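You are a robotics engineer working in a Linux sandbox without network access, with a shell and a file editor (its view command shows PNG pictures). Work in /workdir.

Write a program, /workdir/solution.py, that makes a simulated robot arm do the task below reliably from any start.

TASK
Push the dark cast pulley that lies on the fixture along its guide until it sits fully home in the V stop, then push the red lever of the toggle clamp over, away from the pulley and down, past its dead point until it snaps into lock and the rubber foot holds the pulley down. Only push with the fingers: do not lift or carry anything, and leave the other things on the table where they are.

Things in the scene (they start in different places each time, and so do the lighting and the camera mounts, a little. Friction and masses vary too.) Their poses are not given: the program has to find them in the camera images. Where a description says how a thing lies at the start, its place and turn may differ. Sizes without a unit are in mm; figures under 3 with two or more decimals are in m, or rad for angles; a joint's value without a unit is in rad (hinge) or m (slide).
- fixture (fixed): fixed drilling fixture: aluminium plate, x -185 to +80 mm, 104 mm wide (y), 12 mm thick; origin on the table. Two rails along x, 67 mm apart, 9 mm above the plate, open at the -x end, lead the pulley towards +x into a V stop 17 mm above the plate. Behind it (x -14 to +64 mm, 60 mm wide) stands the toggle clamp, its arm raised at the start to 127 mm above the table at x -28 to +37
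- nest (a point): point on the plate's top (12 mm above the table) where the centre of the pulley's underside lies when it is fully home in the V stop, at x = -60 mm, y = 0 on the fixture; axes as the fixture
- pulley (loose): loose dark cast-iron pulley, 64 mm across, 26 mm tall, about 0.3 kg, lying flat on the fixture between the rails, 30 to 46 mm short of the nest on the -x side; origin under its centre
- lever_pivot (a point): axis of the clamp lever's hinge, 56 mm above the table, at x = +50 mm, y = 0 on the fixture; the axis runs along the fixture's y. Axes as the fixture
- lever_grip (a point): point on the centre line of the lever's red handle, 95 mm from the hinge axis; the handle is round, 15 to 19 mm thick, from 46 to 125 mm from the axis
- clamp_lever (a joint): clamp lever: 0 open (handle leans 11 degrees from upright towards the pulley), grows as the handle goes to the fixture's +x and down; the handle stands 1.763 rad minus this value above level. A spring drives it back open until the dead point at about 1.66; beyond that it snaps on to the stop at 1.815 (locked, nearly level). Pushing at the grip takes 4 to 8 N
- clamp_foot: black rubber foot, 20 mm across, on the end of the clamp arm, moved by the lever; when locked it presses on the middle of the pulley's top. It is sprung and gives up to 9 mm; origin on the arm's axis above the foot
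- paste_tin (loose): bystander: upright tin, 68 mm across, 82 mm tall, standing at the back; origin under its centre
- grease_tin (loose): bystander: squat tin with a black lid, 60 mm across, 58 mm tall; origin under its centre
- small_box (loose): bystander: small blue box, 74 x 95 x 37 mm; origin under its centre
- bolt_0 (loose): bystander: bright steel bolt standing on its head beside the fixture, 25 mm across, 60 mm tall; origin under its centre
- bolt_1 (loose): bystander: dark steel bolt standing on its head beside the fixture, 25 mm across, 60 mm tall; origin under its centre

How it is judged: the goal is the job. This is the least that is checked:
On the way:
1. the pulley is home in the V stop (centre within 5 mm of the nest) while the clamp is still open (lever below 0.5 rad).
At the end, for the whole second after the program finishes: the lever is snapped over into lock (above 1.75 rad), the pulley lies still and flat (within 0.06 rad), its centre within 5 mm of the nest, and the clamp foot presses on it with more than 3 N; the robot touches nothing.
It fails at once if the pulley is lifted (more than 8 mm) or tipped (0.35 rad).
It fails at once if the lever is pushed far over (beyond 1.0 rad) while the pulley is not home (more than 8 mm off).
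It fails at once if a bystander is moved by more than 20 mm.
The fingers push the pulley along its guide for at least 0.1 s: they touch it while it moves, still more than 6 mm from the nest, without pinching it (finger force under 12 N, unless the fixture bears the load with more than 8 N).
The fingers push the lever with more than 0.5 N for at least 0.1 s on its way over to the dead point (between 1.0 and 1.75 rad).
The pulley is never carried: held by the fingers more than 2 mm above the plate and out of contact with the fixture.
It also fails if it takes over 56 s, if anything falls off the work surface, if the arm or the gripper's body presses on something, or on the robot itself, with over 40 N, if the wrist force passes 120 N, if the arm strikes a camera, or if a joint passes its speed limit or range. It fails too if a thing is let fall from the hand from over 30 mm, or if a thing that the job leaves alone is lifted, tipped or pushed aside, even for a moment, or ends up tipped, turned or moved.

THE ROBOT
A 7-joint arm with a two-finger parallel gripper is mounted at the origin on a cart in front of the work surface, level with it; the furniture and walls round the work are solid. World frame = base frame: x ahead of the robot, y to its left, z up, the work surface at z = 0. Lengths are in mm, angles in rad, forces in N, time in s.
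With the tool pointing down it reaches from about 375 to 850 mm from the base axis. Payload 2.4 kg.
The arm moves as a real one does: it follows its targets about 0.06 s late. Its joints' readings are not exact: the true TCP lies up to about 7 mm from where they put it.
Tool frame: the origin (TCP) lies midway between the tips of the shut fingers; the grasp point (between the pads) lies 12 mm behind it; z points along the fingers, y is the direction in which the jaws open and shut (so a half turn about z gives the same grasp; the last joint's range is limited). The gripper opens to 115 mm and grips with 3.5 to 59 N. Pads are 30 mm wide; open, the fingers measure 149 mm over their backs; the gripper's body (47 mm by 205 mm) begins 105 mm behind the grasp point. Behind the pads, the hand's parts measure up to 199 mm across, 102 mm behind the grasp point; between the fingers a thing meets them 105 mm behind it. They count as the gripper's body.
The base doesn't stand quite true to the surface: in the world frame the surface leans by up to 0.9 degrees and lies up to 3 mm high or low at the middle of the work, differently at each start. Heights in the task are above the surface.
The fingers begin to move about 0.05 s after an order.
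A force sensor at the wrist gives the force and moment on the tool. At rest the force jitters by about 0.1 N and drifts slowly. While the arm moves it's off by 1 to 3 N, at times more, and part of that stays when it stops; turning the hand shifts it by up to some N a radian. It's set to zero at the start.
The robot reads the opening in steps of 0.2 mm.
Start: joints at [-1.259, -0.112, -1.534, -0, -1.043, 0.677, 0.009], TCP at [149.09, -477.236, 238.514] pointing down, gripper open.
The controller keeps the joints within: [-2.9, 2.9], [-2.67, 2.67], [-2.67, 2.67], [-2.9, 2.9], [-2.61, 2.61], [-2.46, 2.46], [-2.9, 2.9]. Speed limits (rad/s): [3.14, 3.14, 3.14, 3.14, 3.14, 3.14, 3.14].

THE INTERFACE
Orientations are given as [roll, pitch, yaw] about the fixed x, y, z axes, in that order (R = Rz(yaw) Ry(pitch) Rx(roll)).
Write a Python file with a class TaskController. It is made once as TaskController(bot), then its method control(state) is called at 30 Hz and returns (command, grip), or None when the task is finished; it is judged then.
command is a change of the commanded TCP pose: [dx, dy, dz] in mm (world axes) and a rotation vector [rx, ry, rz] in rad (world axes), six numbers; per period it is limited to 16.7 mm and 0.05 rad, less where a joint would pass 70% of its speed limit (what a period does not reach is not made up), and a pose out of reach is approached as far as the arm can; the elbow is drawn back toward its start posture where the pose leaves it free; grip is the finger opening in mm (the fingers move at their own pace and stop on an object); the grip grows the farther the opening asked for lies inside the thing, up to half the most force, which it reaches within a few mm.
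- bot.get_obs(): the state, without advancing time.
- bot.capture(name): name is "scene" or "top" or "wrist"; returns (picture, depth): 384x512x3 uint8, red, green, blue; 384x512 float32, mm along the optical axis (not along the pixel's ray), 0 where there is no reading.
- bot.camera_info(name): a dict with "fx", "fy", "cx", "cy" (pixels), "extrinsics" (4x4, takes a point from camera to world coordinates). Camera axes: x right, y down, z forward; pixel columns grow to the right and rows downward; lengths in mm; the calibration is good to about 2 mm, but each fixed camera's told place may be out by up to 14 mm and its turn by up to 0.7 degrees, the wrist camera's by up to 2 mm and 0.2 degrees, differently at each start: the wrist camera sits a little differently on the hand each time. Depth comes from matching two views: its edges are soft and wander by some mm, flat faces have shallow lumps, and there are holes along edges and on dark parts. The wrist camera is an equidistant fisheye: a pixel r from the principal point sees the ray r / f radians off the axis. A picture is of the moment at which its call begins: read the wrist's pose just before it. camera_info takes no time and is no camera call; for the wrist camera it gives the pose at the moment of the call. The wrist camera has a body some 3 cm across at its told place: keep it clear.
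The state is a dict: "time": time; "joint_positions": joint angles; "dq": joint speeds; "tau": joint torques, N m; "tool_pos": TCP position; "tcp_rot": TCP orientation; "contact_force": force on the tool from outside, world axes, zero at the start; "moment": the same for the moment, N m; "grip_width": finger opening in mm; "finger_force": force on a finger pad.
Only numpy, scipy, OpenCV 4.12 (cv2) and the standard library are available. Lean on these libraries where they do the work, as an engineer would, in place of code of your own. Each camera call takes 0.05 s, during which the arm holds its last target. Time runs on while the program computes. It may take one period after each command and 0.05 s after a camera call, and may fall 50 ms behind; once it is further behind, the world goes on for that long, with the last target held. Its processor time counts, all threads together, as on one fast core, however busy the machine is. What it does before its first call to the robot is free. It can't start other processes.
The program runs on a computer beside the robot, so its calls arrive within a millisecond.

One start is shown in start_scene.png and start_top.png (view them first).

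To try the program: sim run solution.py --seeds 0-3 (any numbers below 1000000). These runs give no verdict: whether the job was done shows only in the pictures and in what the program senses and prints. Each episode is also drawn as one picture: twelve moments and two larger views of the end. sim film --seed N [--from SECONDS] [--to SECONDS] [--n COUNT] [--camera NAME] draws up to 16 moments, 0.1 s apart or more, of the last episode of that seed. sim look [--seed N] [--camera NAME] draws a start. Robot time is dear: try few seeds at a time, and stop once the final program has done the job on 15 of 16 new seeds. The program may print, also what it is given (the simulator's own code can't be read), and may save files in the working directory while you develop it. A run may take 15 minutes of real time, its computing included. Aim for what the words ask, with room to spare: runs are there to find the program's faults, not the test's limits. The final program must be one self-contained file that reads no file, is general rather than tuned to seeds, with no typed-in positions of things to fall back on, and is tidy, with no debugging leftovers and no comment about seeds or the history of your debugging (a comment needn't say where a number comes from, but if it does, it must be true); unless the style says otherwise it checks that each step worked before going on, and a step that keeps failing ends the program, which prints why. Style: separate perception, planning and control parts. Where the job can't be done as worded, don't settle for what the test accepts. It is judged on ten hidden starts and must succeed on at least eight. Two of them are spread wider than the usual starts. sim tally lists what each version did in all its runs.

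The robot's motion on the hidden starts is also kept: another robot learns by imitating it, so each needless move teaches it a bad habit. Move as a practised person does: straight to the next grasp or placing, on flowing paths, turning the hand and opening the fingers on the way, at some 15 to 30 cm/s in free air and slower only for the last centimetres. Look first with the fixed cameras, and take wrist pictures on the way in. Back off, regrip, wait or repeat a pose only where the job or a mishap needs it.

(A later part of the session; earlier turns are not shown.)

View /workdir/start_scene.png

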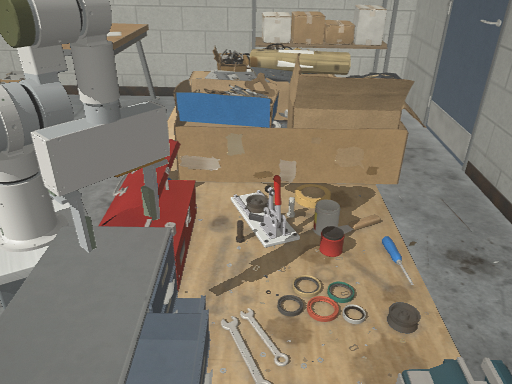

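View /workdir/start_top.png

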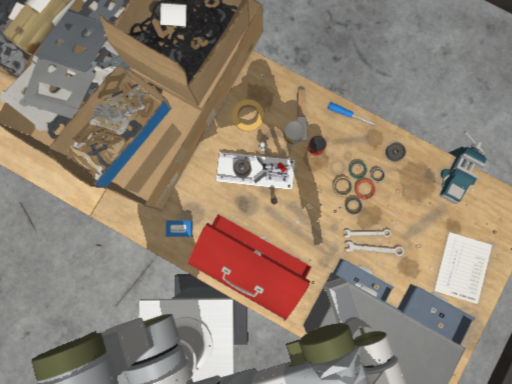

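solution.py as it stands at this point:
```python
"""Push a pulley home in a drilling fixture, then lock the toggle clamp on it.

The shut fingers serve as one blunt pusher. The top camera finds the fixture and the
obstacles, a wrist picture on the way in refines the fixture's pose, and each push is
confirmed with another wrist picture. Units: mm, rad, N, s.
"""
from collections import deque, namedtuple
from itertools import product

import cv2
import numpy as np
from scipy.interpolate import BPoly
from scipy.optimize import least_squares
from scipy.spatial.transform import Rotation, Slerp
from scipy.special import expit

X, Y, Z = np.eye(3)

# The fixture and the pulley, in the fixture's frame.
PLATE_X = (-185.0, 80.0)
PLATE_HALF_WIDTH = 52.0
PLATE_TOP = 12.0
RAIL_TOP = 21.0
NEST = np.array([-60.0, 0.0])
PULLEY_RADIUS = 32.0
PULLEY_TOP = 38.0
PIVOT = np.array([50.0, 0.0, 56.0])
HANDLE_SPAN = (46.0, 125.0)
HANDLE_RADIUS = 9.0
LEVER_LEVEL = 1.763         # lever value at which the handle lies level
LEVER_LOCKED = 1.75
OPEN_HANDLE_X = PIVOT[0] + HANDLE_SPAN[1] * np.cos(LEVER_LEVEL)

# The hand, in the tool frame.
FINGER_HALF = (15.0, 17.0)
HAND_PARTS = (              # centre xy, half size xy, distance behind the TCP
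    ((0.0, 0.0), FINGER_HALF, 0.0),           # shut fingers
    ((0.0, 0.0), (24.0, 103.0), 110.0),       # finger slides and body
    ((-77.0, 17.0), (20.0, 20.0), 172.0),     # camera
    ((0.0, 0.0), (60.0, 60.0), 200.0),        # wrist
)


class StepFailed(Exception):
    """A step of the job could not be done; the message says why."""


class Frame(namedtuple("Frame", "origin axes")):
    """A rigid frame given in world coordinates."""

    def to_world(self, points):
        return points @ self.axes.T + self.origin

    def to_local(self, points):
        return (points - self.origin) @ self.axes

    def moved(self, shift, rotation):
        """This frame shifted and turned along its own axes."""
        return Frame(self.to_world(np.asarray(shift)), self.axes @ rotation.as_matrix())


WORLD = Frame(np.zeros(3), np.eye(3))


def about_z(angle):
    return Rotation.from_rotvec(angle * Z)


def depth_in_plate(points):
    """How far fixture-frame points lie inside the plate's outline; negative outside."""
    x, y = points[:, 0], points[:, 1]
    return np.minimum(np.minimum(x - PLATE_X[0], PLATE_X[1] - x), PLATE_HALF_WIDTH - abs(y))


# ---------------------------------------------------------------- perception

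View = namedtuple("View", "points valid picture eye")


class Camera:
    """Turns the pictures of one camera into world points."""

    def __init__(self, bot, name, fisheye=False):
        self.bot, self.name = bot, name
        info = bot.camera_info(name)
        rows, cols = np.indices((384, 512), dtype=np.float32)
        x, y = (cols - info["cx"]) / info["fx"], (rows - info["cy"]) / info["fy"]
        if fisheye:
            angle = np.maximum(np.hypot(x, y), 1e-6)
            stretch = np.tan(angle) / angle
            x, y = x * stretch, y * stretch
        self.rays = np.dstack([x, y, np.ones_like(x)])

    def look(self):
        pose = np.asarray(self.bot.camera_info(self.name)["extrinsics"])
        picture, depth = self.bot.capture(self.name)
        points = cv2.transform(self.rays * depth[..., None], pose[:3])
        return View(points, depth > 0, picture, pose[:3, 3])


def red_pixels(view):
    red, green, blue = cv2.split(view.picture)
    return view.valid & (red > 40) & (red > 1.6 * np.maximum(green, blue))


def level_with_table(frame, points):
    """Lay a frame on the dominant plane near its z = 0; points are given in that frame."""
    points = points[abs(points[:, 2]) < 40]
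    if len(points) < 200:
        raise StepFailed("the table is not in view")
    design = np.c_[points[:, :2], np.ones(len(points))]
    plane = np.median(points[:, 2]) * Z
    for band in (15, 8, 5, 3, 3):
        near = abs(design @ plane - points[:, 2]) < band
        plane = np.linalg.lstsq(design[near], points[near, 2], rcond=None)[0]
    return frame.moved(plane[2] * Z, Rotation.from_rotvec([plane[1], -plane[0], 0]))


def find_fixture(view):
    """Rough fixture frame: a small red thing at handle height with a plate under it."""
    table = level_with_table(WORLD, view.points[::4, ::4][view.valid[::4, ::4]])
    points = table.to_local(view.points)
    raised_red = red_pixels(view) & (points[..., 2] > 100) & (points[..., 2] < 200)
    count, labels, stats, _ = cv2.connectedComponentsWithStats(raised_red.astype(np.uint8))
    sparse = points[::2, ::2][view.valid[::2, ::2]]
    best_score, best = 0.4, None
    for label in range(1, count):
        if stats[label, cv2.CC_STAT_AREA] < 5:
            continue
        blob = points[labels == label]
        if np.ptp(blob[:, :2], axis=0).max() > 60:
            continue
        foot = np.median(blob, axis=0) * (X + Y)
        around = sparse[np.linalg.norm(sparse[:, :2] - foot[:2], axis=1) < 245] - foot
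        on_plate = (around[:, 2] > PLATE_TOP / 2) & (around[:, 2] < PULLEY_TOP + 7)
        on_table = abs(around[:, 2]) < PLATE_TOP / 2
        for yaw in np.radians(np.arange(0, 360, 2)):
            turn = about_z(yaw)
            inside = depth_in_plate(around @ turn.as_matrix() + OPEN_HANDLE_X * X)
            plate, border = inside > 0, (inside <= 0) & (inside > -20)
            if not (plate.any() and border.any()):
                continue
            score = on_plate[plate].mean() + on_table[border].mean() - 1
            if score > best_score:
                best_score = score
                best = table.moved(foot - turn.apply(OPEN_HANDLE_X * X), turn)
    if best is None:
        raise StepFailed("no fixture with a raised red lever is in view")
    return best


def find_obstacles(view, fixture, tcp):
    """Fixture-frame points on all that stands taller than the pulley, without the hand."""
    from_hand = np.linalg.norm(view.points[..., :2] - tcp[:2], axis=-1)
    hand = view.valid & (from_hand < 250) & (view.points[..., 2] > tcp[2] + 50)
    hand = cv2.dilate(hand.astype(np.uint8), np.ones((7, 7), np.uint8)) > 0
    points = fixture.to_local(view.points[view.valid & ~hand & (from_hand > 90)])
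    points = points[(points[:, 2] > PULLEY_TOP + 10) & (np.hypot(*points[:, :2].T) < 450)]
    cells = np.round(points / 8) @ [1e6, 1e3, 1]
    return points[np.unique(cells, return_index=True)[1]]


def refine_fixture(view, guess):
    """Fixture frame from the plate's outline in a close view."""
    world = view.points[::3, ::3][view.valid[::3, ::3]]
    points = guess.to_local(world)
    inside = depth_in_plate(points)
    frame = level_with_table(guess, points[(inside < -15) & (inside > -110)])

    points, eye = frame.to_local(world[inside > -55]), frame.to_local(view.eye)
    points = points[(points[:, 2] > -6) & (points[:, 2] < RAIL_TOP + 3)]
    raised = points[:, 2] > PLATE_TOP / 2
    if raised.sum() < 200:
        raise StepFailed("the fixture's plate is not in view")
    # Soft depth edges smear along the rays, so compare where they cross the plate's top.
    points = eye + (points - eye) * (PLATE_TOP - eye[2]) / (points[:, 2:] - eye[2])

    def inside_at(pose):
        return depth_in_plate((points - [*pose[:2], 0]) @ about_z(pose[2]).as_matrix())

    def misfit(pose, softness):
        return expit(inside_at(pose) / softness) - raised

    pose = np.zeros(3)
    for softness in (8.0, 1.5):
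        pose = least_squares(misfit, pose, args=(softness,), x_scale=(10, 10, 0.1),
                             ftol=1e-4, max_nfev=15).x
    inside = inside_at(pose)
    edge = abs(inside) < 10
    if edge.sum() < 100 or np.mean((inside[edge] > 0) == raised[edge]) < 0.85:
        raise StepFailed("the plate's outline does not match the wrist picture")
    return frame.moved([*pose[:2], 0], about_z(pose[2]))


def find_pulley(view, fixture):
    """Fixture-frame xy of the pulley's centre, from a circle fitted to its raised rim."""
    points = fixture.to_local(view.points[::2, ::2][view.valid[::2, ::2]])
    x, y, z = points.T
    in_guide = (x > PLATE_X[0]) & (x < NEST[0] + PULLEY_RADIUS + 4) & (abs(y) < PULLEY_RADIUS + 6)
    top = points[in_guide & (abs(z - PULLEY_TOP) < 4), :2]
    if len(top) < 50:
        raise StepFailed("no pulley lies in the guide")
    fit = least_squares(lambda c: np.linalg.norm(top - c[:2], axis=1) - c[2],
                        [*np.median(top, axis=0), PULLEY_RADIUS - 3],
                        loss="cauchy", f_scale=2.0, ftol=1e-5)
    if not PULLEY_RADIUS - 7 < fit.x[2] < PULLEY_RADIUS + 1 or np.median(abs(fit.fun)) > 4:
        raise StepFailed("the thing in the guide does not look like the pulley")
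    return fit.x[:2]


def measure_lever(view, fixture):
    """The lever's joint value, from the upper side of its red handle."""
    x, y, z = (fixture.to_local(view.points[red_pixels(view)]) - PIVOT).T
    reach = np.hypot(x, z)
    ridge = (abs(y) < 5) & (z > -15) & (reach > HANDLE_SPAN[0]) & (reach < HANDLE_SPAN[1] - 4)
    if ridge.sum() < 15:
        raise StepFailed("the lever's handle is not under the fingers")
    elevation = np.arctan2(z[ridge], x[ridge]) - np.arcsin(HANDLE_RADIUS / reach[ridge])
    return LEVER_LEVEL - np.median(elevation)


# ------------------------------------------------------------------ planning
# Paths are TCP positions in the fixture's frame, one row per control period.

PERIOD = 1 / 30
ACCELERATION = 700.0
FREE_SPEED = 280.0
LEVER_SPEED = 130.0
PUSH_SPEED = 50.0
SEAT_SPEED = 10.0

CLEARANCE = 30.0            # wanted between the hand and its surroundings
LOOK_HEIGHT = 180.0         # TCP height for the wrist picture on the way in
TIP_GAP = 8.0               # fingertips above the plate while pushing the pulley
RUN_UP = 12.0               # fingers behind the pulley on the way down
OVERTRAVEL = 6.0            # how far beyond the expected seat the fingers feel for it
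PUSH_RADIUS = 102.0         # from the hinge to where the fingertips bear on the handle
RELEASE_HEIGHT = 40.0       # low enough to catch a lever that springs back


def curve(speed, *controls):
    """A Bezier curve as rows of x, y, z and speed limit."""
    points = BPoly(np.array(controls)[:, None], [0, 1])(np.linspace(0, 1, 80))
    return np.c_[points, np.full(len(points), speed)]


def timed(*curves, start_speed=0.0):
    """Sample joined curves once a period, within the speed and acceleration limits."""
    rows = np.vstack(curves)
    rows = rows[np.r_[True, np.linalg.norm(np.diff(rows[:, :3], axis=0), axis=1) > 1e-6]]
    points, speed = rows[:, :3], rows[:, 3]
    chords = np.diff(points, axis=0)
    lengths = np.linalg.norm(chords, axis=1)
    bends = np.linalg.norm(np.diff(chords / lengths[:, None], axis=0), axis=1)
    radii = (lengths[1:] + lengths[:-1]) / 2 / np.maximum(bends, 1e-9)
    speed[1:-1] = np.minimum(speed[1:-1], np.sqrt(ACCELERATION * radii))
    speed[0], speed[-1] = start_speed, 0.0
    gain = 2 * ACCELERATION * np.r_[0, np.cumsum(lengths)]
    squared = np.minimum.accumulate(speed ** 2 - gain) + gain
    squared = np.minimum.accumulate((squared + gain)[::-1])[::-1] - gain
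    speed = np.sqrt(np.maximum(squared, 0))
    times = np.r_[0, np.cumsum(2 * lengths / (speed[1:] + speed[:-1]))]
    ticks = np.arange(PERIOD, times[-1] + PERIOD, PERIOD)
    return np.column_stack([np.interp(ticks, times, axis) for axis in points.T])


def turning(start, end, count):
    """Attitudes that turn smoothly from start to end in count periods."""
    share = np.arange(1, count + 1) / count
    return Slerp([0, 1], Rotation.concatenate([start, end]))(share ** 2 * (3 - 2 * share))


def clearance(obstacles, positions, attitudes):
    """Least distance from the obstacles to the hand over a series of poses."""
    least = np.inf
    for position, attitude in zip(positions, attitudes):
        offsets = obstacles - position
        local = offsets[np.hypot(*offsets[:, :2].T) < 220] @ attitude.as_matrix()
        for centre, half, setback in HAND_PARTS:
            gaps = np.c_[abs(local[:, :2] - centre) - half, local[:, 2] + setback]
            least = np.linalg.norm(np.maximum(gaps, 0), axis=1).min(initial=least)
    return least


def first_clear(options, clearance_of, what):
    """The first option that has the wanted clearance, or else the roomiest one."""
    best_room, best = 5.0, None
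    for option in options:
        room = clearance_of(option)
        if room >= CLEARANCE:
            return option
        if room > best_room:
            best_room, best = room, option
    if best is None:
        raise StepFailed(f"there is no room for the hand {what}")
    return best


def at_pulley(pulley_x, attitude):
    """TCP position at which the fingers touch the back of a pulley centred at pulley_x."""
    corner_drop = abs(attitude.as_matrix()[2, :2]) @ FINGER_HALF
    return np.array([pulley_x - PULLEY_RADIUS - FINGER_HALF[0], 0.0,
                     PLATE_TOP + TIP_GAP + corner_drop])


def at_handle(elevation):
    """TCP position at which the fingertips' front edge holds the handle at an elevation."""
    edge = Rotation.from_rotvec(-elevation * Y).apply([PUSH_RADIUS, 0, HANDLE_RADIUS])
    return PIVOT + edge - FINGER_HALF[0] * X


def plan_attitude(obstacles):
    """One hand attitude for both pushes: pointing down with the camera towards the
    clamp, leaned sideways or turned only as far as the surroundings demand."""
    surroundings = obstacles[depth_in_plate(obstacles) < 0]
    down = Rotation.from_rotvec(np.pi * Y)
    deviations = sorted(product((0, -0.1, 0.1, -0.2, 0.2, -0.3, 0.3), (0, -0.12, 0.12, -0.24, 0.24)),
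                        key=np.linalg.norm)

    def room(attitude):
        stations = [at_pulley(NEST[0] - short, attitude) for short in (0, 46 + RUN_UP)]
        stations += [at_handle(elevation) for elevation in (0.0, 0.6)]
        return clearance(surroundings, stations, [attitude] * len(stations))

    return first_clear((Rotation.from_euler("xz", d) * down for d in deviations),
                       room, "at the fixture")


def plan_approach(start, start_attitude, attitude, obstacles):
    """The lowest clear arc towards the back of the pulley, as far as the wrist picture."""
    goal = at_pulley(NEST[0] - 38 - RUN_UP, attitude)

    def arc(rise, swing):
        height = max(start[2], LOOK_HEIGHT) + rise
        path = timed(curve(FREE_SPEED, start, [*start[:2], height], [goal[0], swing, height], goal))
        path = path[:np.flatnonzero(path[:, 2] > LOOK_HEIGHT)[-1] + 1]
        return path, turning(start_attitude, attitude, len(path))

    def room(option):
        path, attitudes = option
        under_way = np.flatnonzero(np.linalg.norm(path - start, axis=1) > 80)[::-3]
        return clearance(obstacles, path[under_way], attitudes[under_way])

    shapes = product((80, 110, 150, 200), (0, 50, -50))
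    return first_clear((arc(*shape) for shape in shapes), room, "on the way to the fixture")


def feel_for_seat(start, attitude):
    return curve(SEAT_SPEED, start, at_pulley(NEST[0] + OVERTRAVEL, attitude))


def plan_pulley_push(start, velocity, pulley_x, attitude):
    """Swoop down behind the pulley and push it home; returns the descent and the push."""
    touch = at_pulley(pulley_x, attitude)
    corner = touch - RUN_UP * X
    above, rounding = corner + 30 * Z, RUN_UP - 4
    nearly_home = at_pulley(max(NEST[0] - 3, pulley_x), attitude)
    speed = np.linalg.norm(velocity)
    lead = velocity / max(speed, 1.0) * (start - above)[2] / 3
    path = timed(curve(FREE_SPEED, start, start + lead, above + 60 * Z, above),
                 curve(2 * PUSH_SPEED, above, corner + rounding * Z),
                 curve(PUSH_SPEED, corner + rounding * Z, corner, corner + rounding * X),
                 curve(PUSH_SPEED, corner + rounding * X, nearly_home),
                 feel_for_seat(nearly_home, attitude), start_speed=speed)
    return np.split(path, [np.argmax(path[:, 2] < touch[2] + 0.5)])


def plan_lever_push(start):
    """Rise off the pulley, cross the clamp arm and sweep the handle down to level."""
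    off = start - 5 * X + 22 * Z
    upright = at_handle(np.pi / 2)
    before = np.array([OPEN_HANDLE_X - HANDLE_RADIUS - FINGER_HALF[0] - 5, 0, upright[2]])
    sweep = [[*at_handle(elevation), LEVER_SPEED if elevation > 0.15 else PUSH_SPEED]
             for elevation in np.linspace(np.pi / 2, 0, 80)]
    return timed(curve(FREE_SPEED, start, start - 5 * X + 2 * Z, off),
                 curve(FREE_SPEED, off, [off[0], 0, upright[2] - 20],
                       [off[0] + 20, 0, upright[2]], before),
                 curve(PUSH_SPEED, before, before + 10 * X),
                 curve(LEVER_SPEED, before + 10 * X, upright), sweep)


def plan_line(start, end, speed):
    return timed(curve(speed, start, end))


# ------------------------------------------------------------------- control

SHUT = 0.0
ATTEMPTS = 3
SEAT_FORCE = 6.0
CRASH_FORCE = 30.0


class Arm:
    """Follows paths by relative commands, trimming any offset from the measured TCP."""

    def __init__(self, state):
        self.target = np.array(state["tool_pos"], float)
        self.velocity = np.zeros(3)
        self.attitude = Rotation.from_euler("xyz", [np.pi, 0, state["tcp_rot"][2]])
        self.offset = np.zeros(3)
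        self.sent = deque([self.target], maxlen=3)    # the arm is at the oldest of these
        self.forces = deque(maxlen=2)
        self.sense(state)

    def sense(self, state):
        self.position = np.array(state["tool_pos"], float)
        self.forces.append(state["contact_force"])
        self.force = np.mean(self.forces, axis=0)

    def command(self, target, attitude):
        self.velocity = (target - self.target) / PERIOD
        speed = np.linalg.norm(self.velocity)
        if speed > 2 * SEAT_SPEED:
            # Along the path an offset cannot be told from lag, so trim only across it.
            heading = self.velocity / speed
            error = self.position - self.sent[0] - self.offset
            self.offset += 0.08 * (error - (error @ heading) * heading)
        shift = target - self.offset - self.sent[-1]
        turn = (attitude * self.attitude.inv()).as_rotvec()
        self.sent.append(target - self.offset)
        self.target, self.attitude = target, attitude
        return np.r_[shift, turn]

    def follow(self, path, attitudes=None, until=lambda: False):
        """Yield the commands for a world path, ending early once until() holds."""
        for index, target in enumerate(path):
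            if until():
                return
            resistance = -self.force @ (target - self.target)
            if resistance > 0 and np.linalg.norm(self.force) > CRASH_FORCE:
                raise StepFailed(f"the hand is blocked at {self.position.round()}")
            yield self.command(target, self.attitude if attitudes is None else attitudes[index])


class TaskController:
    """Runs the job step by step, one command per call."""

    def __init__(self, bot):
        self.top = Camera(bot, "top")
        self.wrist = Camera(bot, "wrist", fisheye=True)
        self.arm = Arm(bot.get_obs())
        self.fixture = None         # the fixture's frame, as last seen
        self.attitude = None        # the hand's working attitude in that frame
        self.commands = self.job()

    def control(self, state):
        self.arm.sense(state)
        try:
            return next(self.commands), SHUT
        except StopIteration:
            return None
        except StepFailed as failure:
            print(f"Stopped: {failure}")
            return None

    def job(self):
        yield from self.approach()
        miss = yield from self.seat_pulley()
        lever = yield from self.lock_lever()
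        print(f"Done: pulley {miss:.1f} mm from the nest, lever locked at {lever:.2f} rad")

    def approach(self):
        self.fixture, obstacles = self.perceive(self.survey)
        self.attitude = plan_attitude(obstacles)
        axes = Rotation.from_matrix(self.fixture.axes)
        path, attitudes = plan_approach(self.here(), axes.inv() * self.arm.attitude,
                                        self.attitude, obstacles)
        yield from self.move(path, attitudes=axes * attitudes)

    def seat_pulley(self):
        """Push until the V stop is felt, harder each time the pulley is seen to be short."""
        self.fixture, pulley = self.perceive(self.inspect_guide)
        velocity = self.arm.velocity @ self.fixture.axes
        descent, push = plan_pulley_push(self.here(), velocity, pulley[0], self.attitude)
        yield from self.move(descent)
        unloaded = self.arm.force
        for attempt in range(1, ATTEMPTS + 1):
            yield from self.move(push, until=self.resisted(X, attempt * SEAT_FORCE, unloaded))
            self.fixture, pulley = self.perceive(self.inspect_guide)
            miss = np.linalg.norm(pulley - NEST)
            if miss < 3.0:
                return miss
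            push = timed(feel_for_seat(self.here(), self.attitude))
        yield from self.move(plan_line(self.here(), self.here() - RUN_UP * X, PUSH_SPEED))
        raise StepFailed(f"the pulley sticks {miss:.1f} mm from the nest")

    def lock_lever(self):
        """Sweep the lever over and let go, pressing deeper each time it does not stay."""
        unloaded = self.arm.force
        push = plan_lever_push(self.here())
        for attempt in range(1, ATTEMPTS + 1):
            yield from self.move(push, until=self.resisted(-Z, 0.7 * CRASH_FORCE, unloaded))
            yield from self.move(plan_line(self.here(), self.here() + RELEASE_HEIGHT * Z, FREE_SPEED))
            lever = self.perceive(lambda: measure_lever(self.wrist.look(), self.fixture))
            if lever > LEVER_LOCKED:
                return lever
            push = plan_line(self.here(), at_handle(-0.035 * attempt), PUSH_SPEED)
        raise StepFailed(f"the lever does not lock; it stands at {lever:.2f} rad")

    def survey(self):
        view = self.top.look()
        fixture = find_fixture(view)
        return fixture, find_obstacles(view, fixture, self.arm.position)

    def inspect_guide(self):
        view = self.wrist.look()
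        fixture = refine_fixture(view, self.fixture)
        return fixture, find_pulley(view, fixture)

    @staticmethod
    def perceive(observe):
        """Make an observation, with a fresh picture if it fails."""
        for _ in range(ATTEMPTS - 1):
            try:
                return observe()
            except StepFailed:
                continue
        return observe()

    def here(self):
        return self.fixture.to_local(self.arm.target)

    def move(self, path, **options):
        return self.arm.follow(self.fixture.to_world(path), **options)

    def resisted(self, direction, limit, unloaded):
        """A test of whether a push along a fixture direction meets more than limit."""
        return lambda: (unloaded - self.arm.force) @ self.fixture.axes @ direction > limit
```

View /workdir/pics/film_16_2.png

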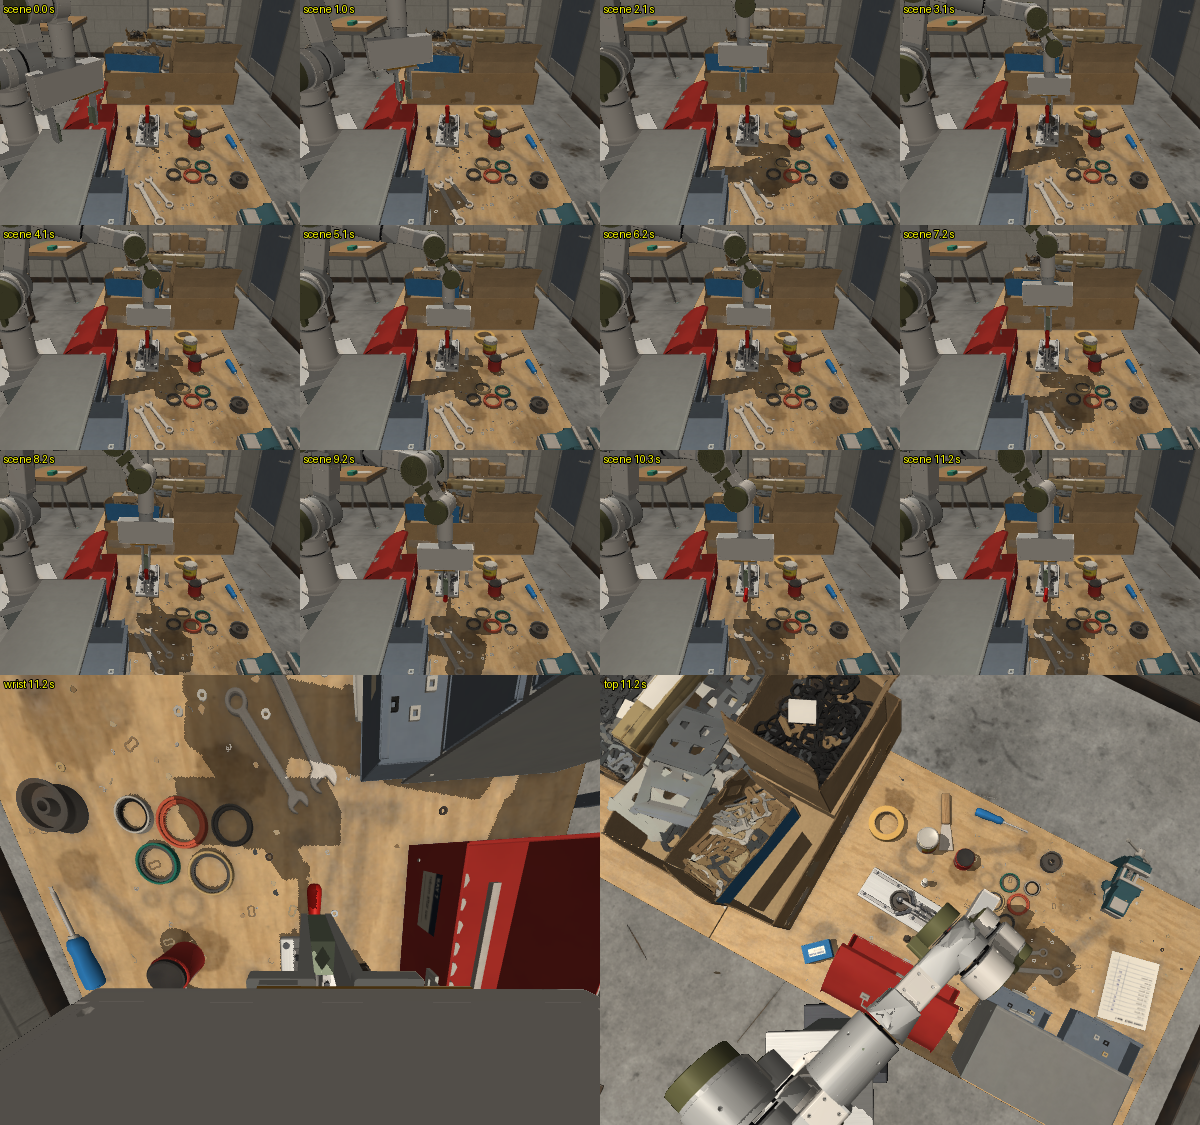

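```bash
cd /workdir; cat > ed.py <<'E'
s=open('solution.py').read()
def rep(a,b):
    global s
    assert s.count(a)==1,a
    s=s.replace(a,b)
rep("RAIL_TOP = 21.0\n","RAIL_TOP = 21.0\nSTOP_TOP = 29.0\nSTOP_THICKNESS = 10.0       # of the two bars that form the right-angled V\n")
a=s.index("def refine_fixture");b=s.index("def measure_lever")
s=s[:a]+'''def align_with_plate(view, guess):
    """Correct a fixture frame from a close view of the table and the plate's long edges.
    Its place along the guide stays as guessed, since the fingers hide the plate's end."""
    world = view.points[::3, ::3][view.valid[::3, ::3]]
    points = guess.to_local(world)
    inside = depth_in_plate(points)
    frame = level_with_table(guess, points[(inside < -15) & (inside > -110)])

    points, eye = frame.to_local(world[inside > -55]), frame.to_local(view.eye)
    x, _, z = points.T
    points = points[(x > PLATE_X[0] + 35) & (x < PLATE_X[1] - 35) & (z > -6) & (z < RAIL_TOP + 3)]
    raised = points[:, 2] > PLATE_TOP / 2
    if raised.sum() < 200:
        raise StepFailed("the fixture's plate is not in view")
    # Soft depth edges smear along the rays, so compare where they cross the plate's top.
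    points = eye + (points - eye) * (PLATE_TOP - eye[2]) / (points[:, 2:] - eye[2])

    def inside_at(pose):
        return PLATE_HALF_WIDTH - abs((points - pose[0] * Y) @ about_z(pose[1]).apply(Y))

    def misfit(pose, softness):
        return expit(inside_at(pose) / softness) - raised

    pose = np.zeros(2)      # sideways shift and turn
    for softness in (8.0, 1.5):
        pose = least_squares(misfit, pose, args=(softness,), x_scale=(10, 0.1),
                             ftol=1e-4, max_nfev=15).x
    inside = inside_at(pose)
    edge = abs(inside) < 10
    if edge.sum() < 100 or np.mean((inside[edge] > 0) == raised[edge]) < 0.8:
        raise StepFailed("the plate's outline does not match the wrist picture")
    return frame.moved(pose[0] * Y, about_z(pose[1]))


def find_pulley(points):
    """The pulley's centre xy, from a circle fitted to its raised rim."""
    top = points[abs(points[:, 2] - PULLEY_TOP) < 4, :2]
    if len(top) < 50:
        raise StepFailed("no pulley lies in the guide")
    fit = least_squares(lambda c: np.linalg.norm(top - c[:2], axis=1) - c[2],
                        [*np.median(top, axis=0), PULLEY_RADIUS - 3],
                        loss="cauchy", f_scale=2.0, ftol=1e-5)
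    if not PULLEY_RADIUS - 7 < fit.x[2] < PULLEY_RADIUS + 1 or np.median(abs(fit.fun)) > 4:
        raise StepFailed("the thing in the guide does not look like the pulley")
    return fit.x[:2]


def find_nest(points, pulley):
    """The x at which the pulley's centre lies when it touches both bars of the V stop."""
    x, y, z = points.T
    bars = (abs(z - STOP_TOP) < 3) & (abs(y) > 19) & (abs(y) < 34) & (x > pulley[0])
    bars &= np.linalg.norm(points[:, :2] - pulley, axis=1) > PULLEY_RADIUS + 1
    if bars.sum() < 15:
        raise StepFailed("the V stop is not in view")
    return np.median(x[bars] + abs(y[bars])) - np.sqrt(2) * (PULLEY_RADIUS + STOP_THICKNESS / 2)


def measure_guide(view, guess):
    """The exact fixture frame, and the pulley's xy in it, from a close view."""
    frame = align_with_plate(view, guess)
    points = frame.to_local(view.points[view.valid])
    x, y, _ = points.T
    guide = points[(x > PLATE_X[0]) & (x < 0) & (abs(y) < PULLEY_RADIUS + 6)]
    pulley = find_pulley(guide)
    shift = (find_nest(guide, pulley) - NEST[0]) * X
    return frame.moved(shift, Rotation.identity()), pulley - shift[:2]


'''+s[b:]
rep('''        view = self.wrist.look()
        fixture = refine_fixture(view, self.fixture)
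        return fixture, find_pulley(view, fixture)
''','''        return measure_guide(self.wrist.look(), self.fixture)

    def inspect_lever(self):
        return measure_lever(self.wrist.look(), self.fixture)
''')
rep("self.perceive(lambda: measure_lever(self.wrist.look(), self.fixture))","self.perceive(self.inspect_lever)")
rep("ACCELERATION = 700.0","ACCELERATION = 550.0")
rep("LEVER_SPEED = 130.0","DESCENT_SPEED = 190.0\nLEVER_SPEED = 130.0")
rep("SEAT_SPEED = 10.0","SEAT_SPEED = 15.0")
rep("LOOK_HEIGHT = 180.0","LOOK_HEIGHT = 160.0")
rep("OVERTRAVEL = 6.0","OVERTRAVEL = 9.0")
rep("RELEASE_HEIGHT =","SNAPPED_ELEVATION = 0.02    # of the handle, midway between dead point and stop\nRELEASE_HEIGHT =")
rep('''        path = timed(curve(FREE_SPEED, start, [*start[:2], height], [goal[0], swing, height], goal))
        path = path[:np.flatnonzero(path[:, 2] > LOOK_HEIGHT)[-1] + 1]
''','''        rows = curve(FREE_SPEED, start, [*start[:2], height], [goal[0], swing, height], goal)
        rows[np.flatnonzero(rows[:, 2] > LOOK_HEIGHT + 20)[-1]:, 3] = DESCENT_SPEED
        path = timed(rows)
        path = path[:np.flatnonzero(path[:, 2] > LOOK_HEIGHT)[-1] + 1]
        # A double last step keeps the arm moving while the picture is taken.
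        path = np.delete(path, -2, axis=0)
''')
rep('''def feel_for_seat(start, attitude):
    return curve(SEAT_SPEED, start, at_pulley(NEST[0] + OVERTRAVEL, attitude))


''','')
rep("max(NEST[0] - 3, pulley_x)","max(NEST[0] - 2, pulley_x)")
rep("curve(FREE_SPEED, start, start + lead, above + 60 * Z, above)","curve(DESCENT_SPEED, start, start + lead, above + 45 * Z, above)")
rep("feel_for_seat(nearly_home, attitude), start_speed=speed)","curve(SEAT_SPEED, nearly_home, at_pulley(NEST[0] + OVERTRAVEL, attitude)),\n                 start_speed=speed)")
rep('''    """Rise off the pulley, cross the clamp arm and sweep the handle down to level."""
    off = start - 5 * X + 22 * Z
''','''    """Ease off the pulley, rise over the clamp arm and sweep the handle over and down."""
    eased = start - 6 * X
    off = eased - 6 * X + 22 * Z
''')
rep("np.linspace(np.pi / 2, 0, 80)","np.linspace(np.pi / 2, SNAPPED_ELEVATION, 80)")
rep("timed(curve(FREE_SPEED, start, start - 5 * X + 2 * Z, off),","timed(curve(FREE_SPEED, start, eased),\n                 curve(FREE_SPEED, eased, eased - 6 * X, off),")
rep("push = timed(feel_for_seat(self.here(), self.attitude))","push = plan_line(self.here(), self.here() + (miss + OVERTRAVEL) * X, SEAT_SPEED)")
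rep("at_handle(-0.035 * attempt)","at_handle(SNAPPED_ELEVATION - 0.05 * attempt)")
open('solution.py','w').write(s)
E
python3 ed.py; cat solution.py devtail.py > dev.py; for s in 8 6 11 25; do sim run dev.py --seeds $s; done
```

```text
seed 8: ran (10.1 s, 0.12 s of it while the program computed)
  peaks (forces smoothed over 0.04 s; joint_speed as a share of its limit): {'wrist_N': 10.56, 'joint_speed': 0.32}
  printed:
    t 2.20 shift [-11.   -5.4 -13.2] [-0.009 -0.002  0.008] pulley [-91.8   0.4] tcp [-88.5 -38.5 188. ]
    t 4.62 shift [-1.3  1.   0.8] [ 0.    -0.    -0.003] pulley [-59.6   0.1] tcp [-105.    -0.5   21.3]
    Done: pulley 0.4 mm from the nest, lever locked at 1.83 rad
    tag 4899 att [-0.1 -0.   0. ]
seed 8 drawn, picture: /workdir/pics/film_17_8.png
1 run
seed 6: ran (10.29 s, 0.11 s of it while the program computed)
  peaks (forces smoothed over 0.04 s; joint_speed as a share of its limit): {'wrist_N': 10.9, 'joint_speed': 0.35}
  printed:
    t 2.42 shift [ -8.9  -4.2 -11.7] [-0.01   0.001 -0.008] pulley [-89.7   0.8] tcp [-75.1 -30.6 181.8]
    t 4.81 shift [-0.9  0.5  0.8] [ 0.    -0.001  0.001] pulley [-59.4  -0.1] tcp [-105.    -0.6   19.6]
    Done: pulley 0.6 mm from the nest, lever locked at 1.84 rad
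    tag 5157 att [ 0. -0.  0.]
seed 6 drawn, picture: /workdir/pics/film_18_6.png
1 run
seed 11: ran (10.2 s, 0.05 s of it while the program computed)
  peaks (forces smoothed over 0.04 s; joint_speed as a share of its limit): {'wrist_N': 9.64, 'joint_speed': 0.41}
  printed:
    t 2.03 shift [-16.    7.8  -7.1] [-0.005  0.001  0.014] pulley [-103.1    1.7] tcp [-84.9 -29.3 183. ]
    t 4.72 shift [-1.1  0.8  0.5] [-0.    -0.    -0.003] pulley [-59.2   0.1] tcp [-103.7   -0.8   19.7]
    Done: pulley 0.8 mm from the nest, lever locked at 1.84 rad
    tag 4633 att [ 0. -0.  0.]
seed 11 drawn, picture: /workdir/pics/film_19_11.png
1 run
seed 25: ran (10.64 s, 0.09 s of it while the program computed)
  peaks (forces smoothed over 0.04 s; joint_speed as a share of its limit): {'wrist_N': 28.91, 'joint_speed': 0.34}
  printed:
    t 2.41 shift [-14.7   7.1   6.5] [-0.002  0.     0.03 ] pulley [-105.1    0.2] tcp [-71.7 -43.3 171.3]
    t 5.16 shift [-1.3 -0.2  0.4] [ 0.001 -0.    -0.007] pulley [-59.3   0.2] tcp [-104.5   -0.3   21.8]
    Done: pulley 0.7 mm from the nest, lever locked at 1.84 rad
    tag 5544 att [ 0. -0.  0.]
seed 25 drawn, picture: /workdir/pics/film_20_25.png
1 run
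```

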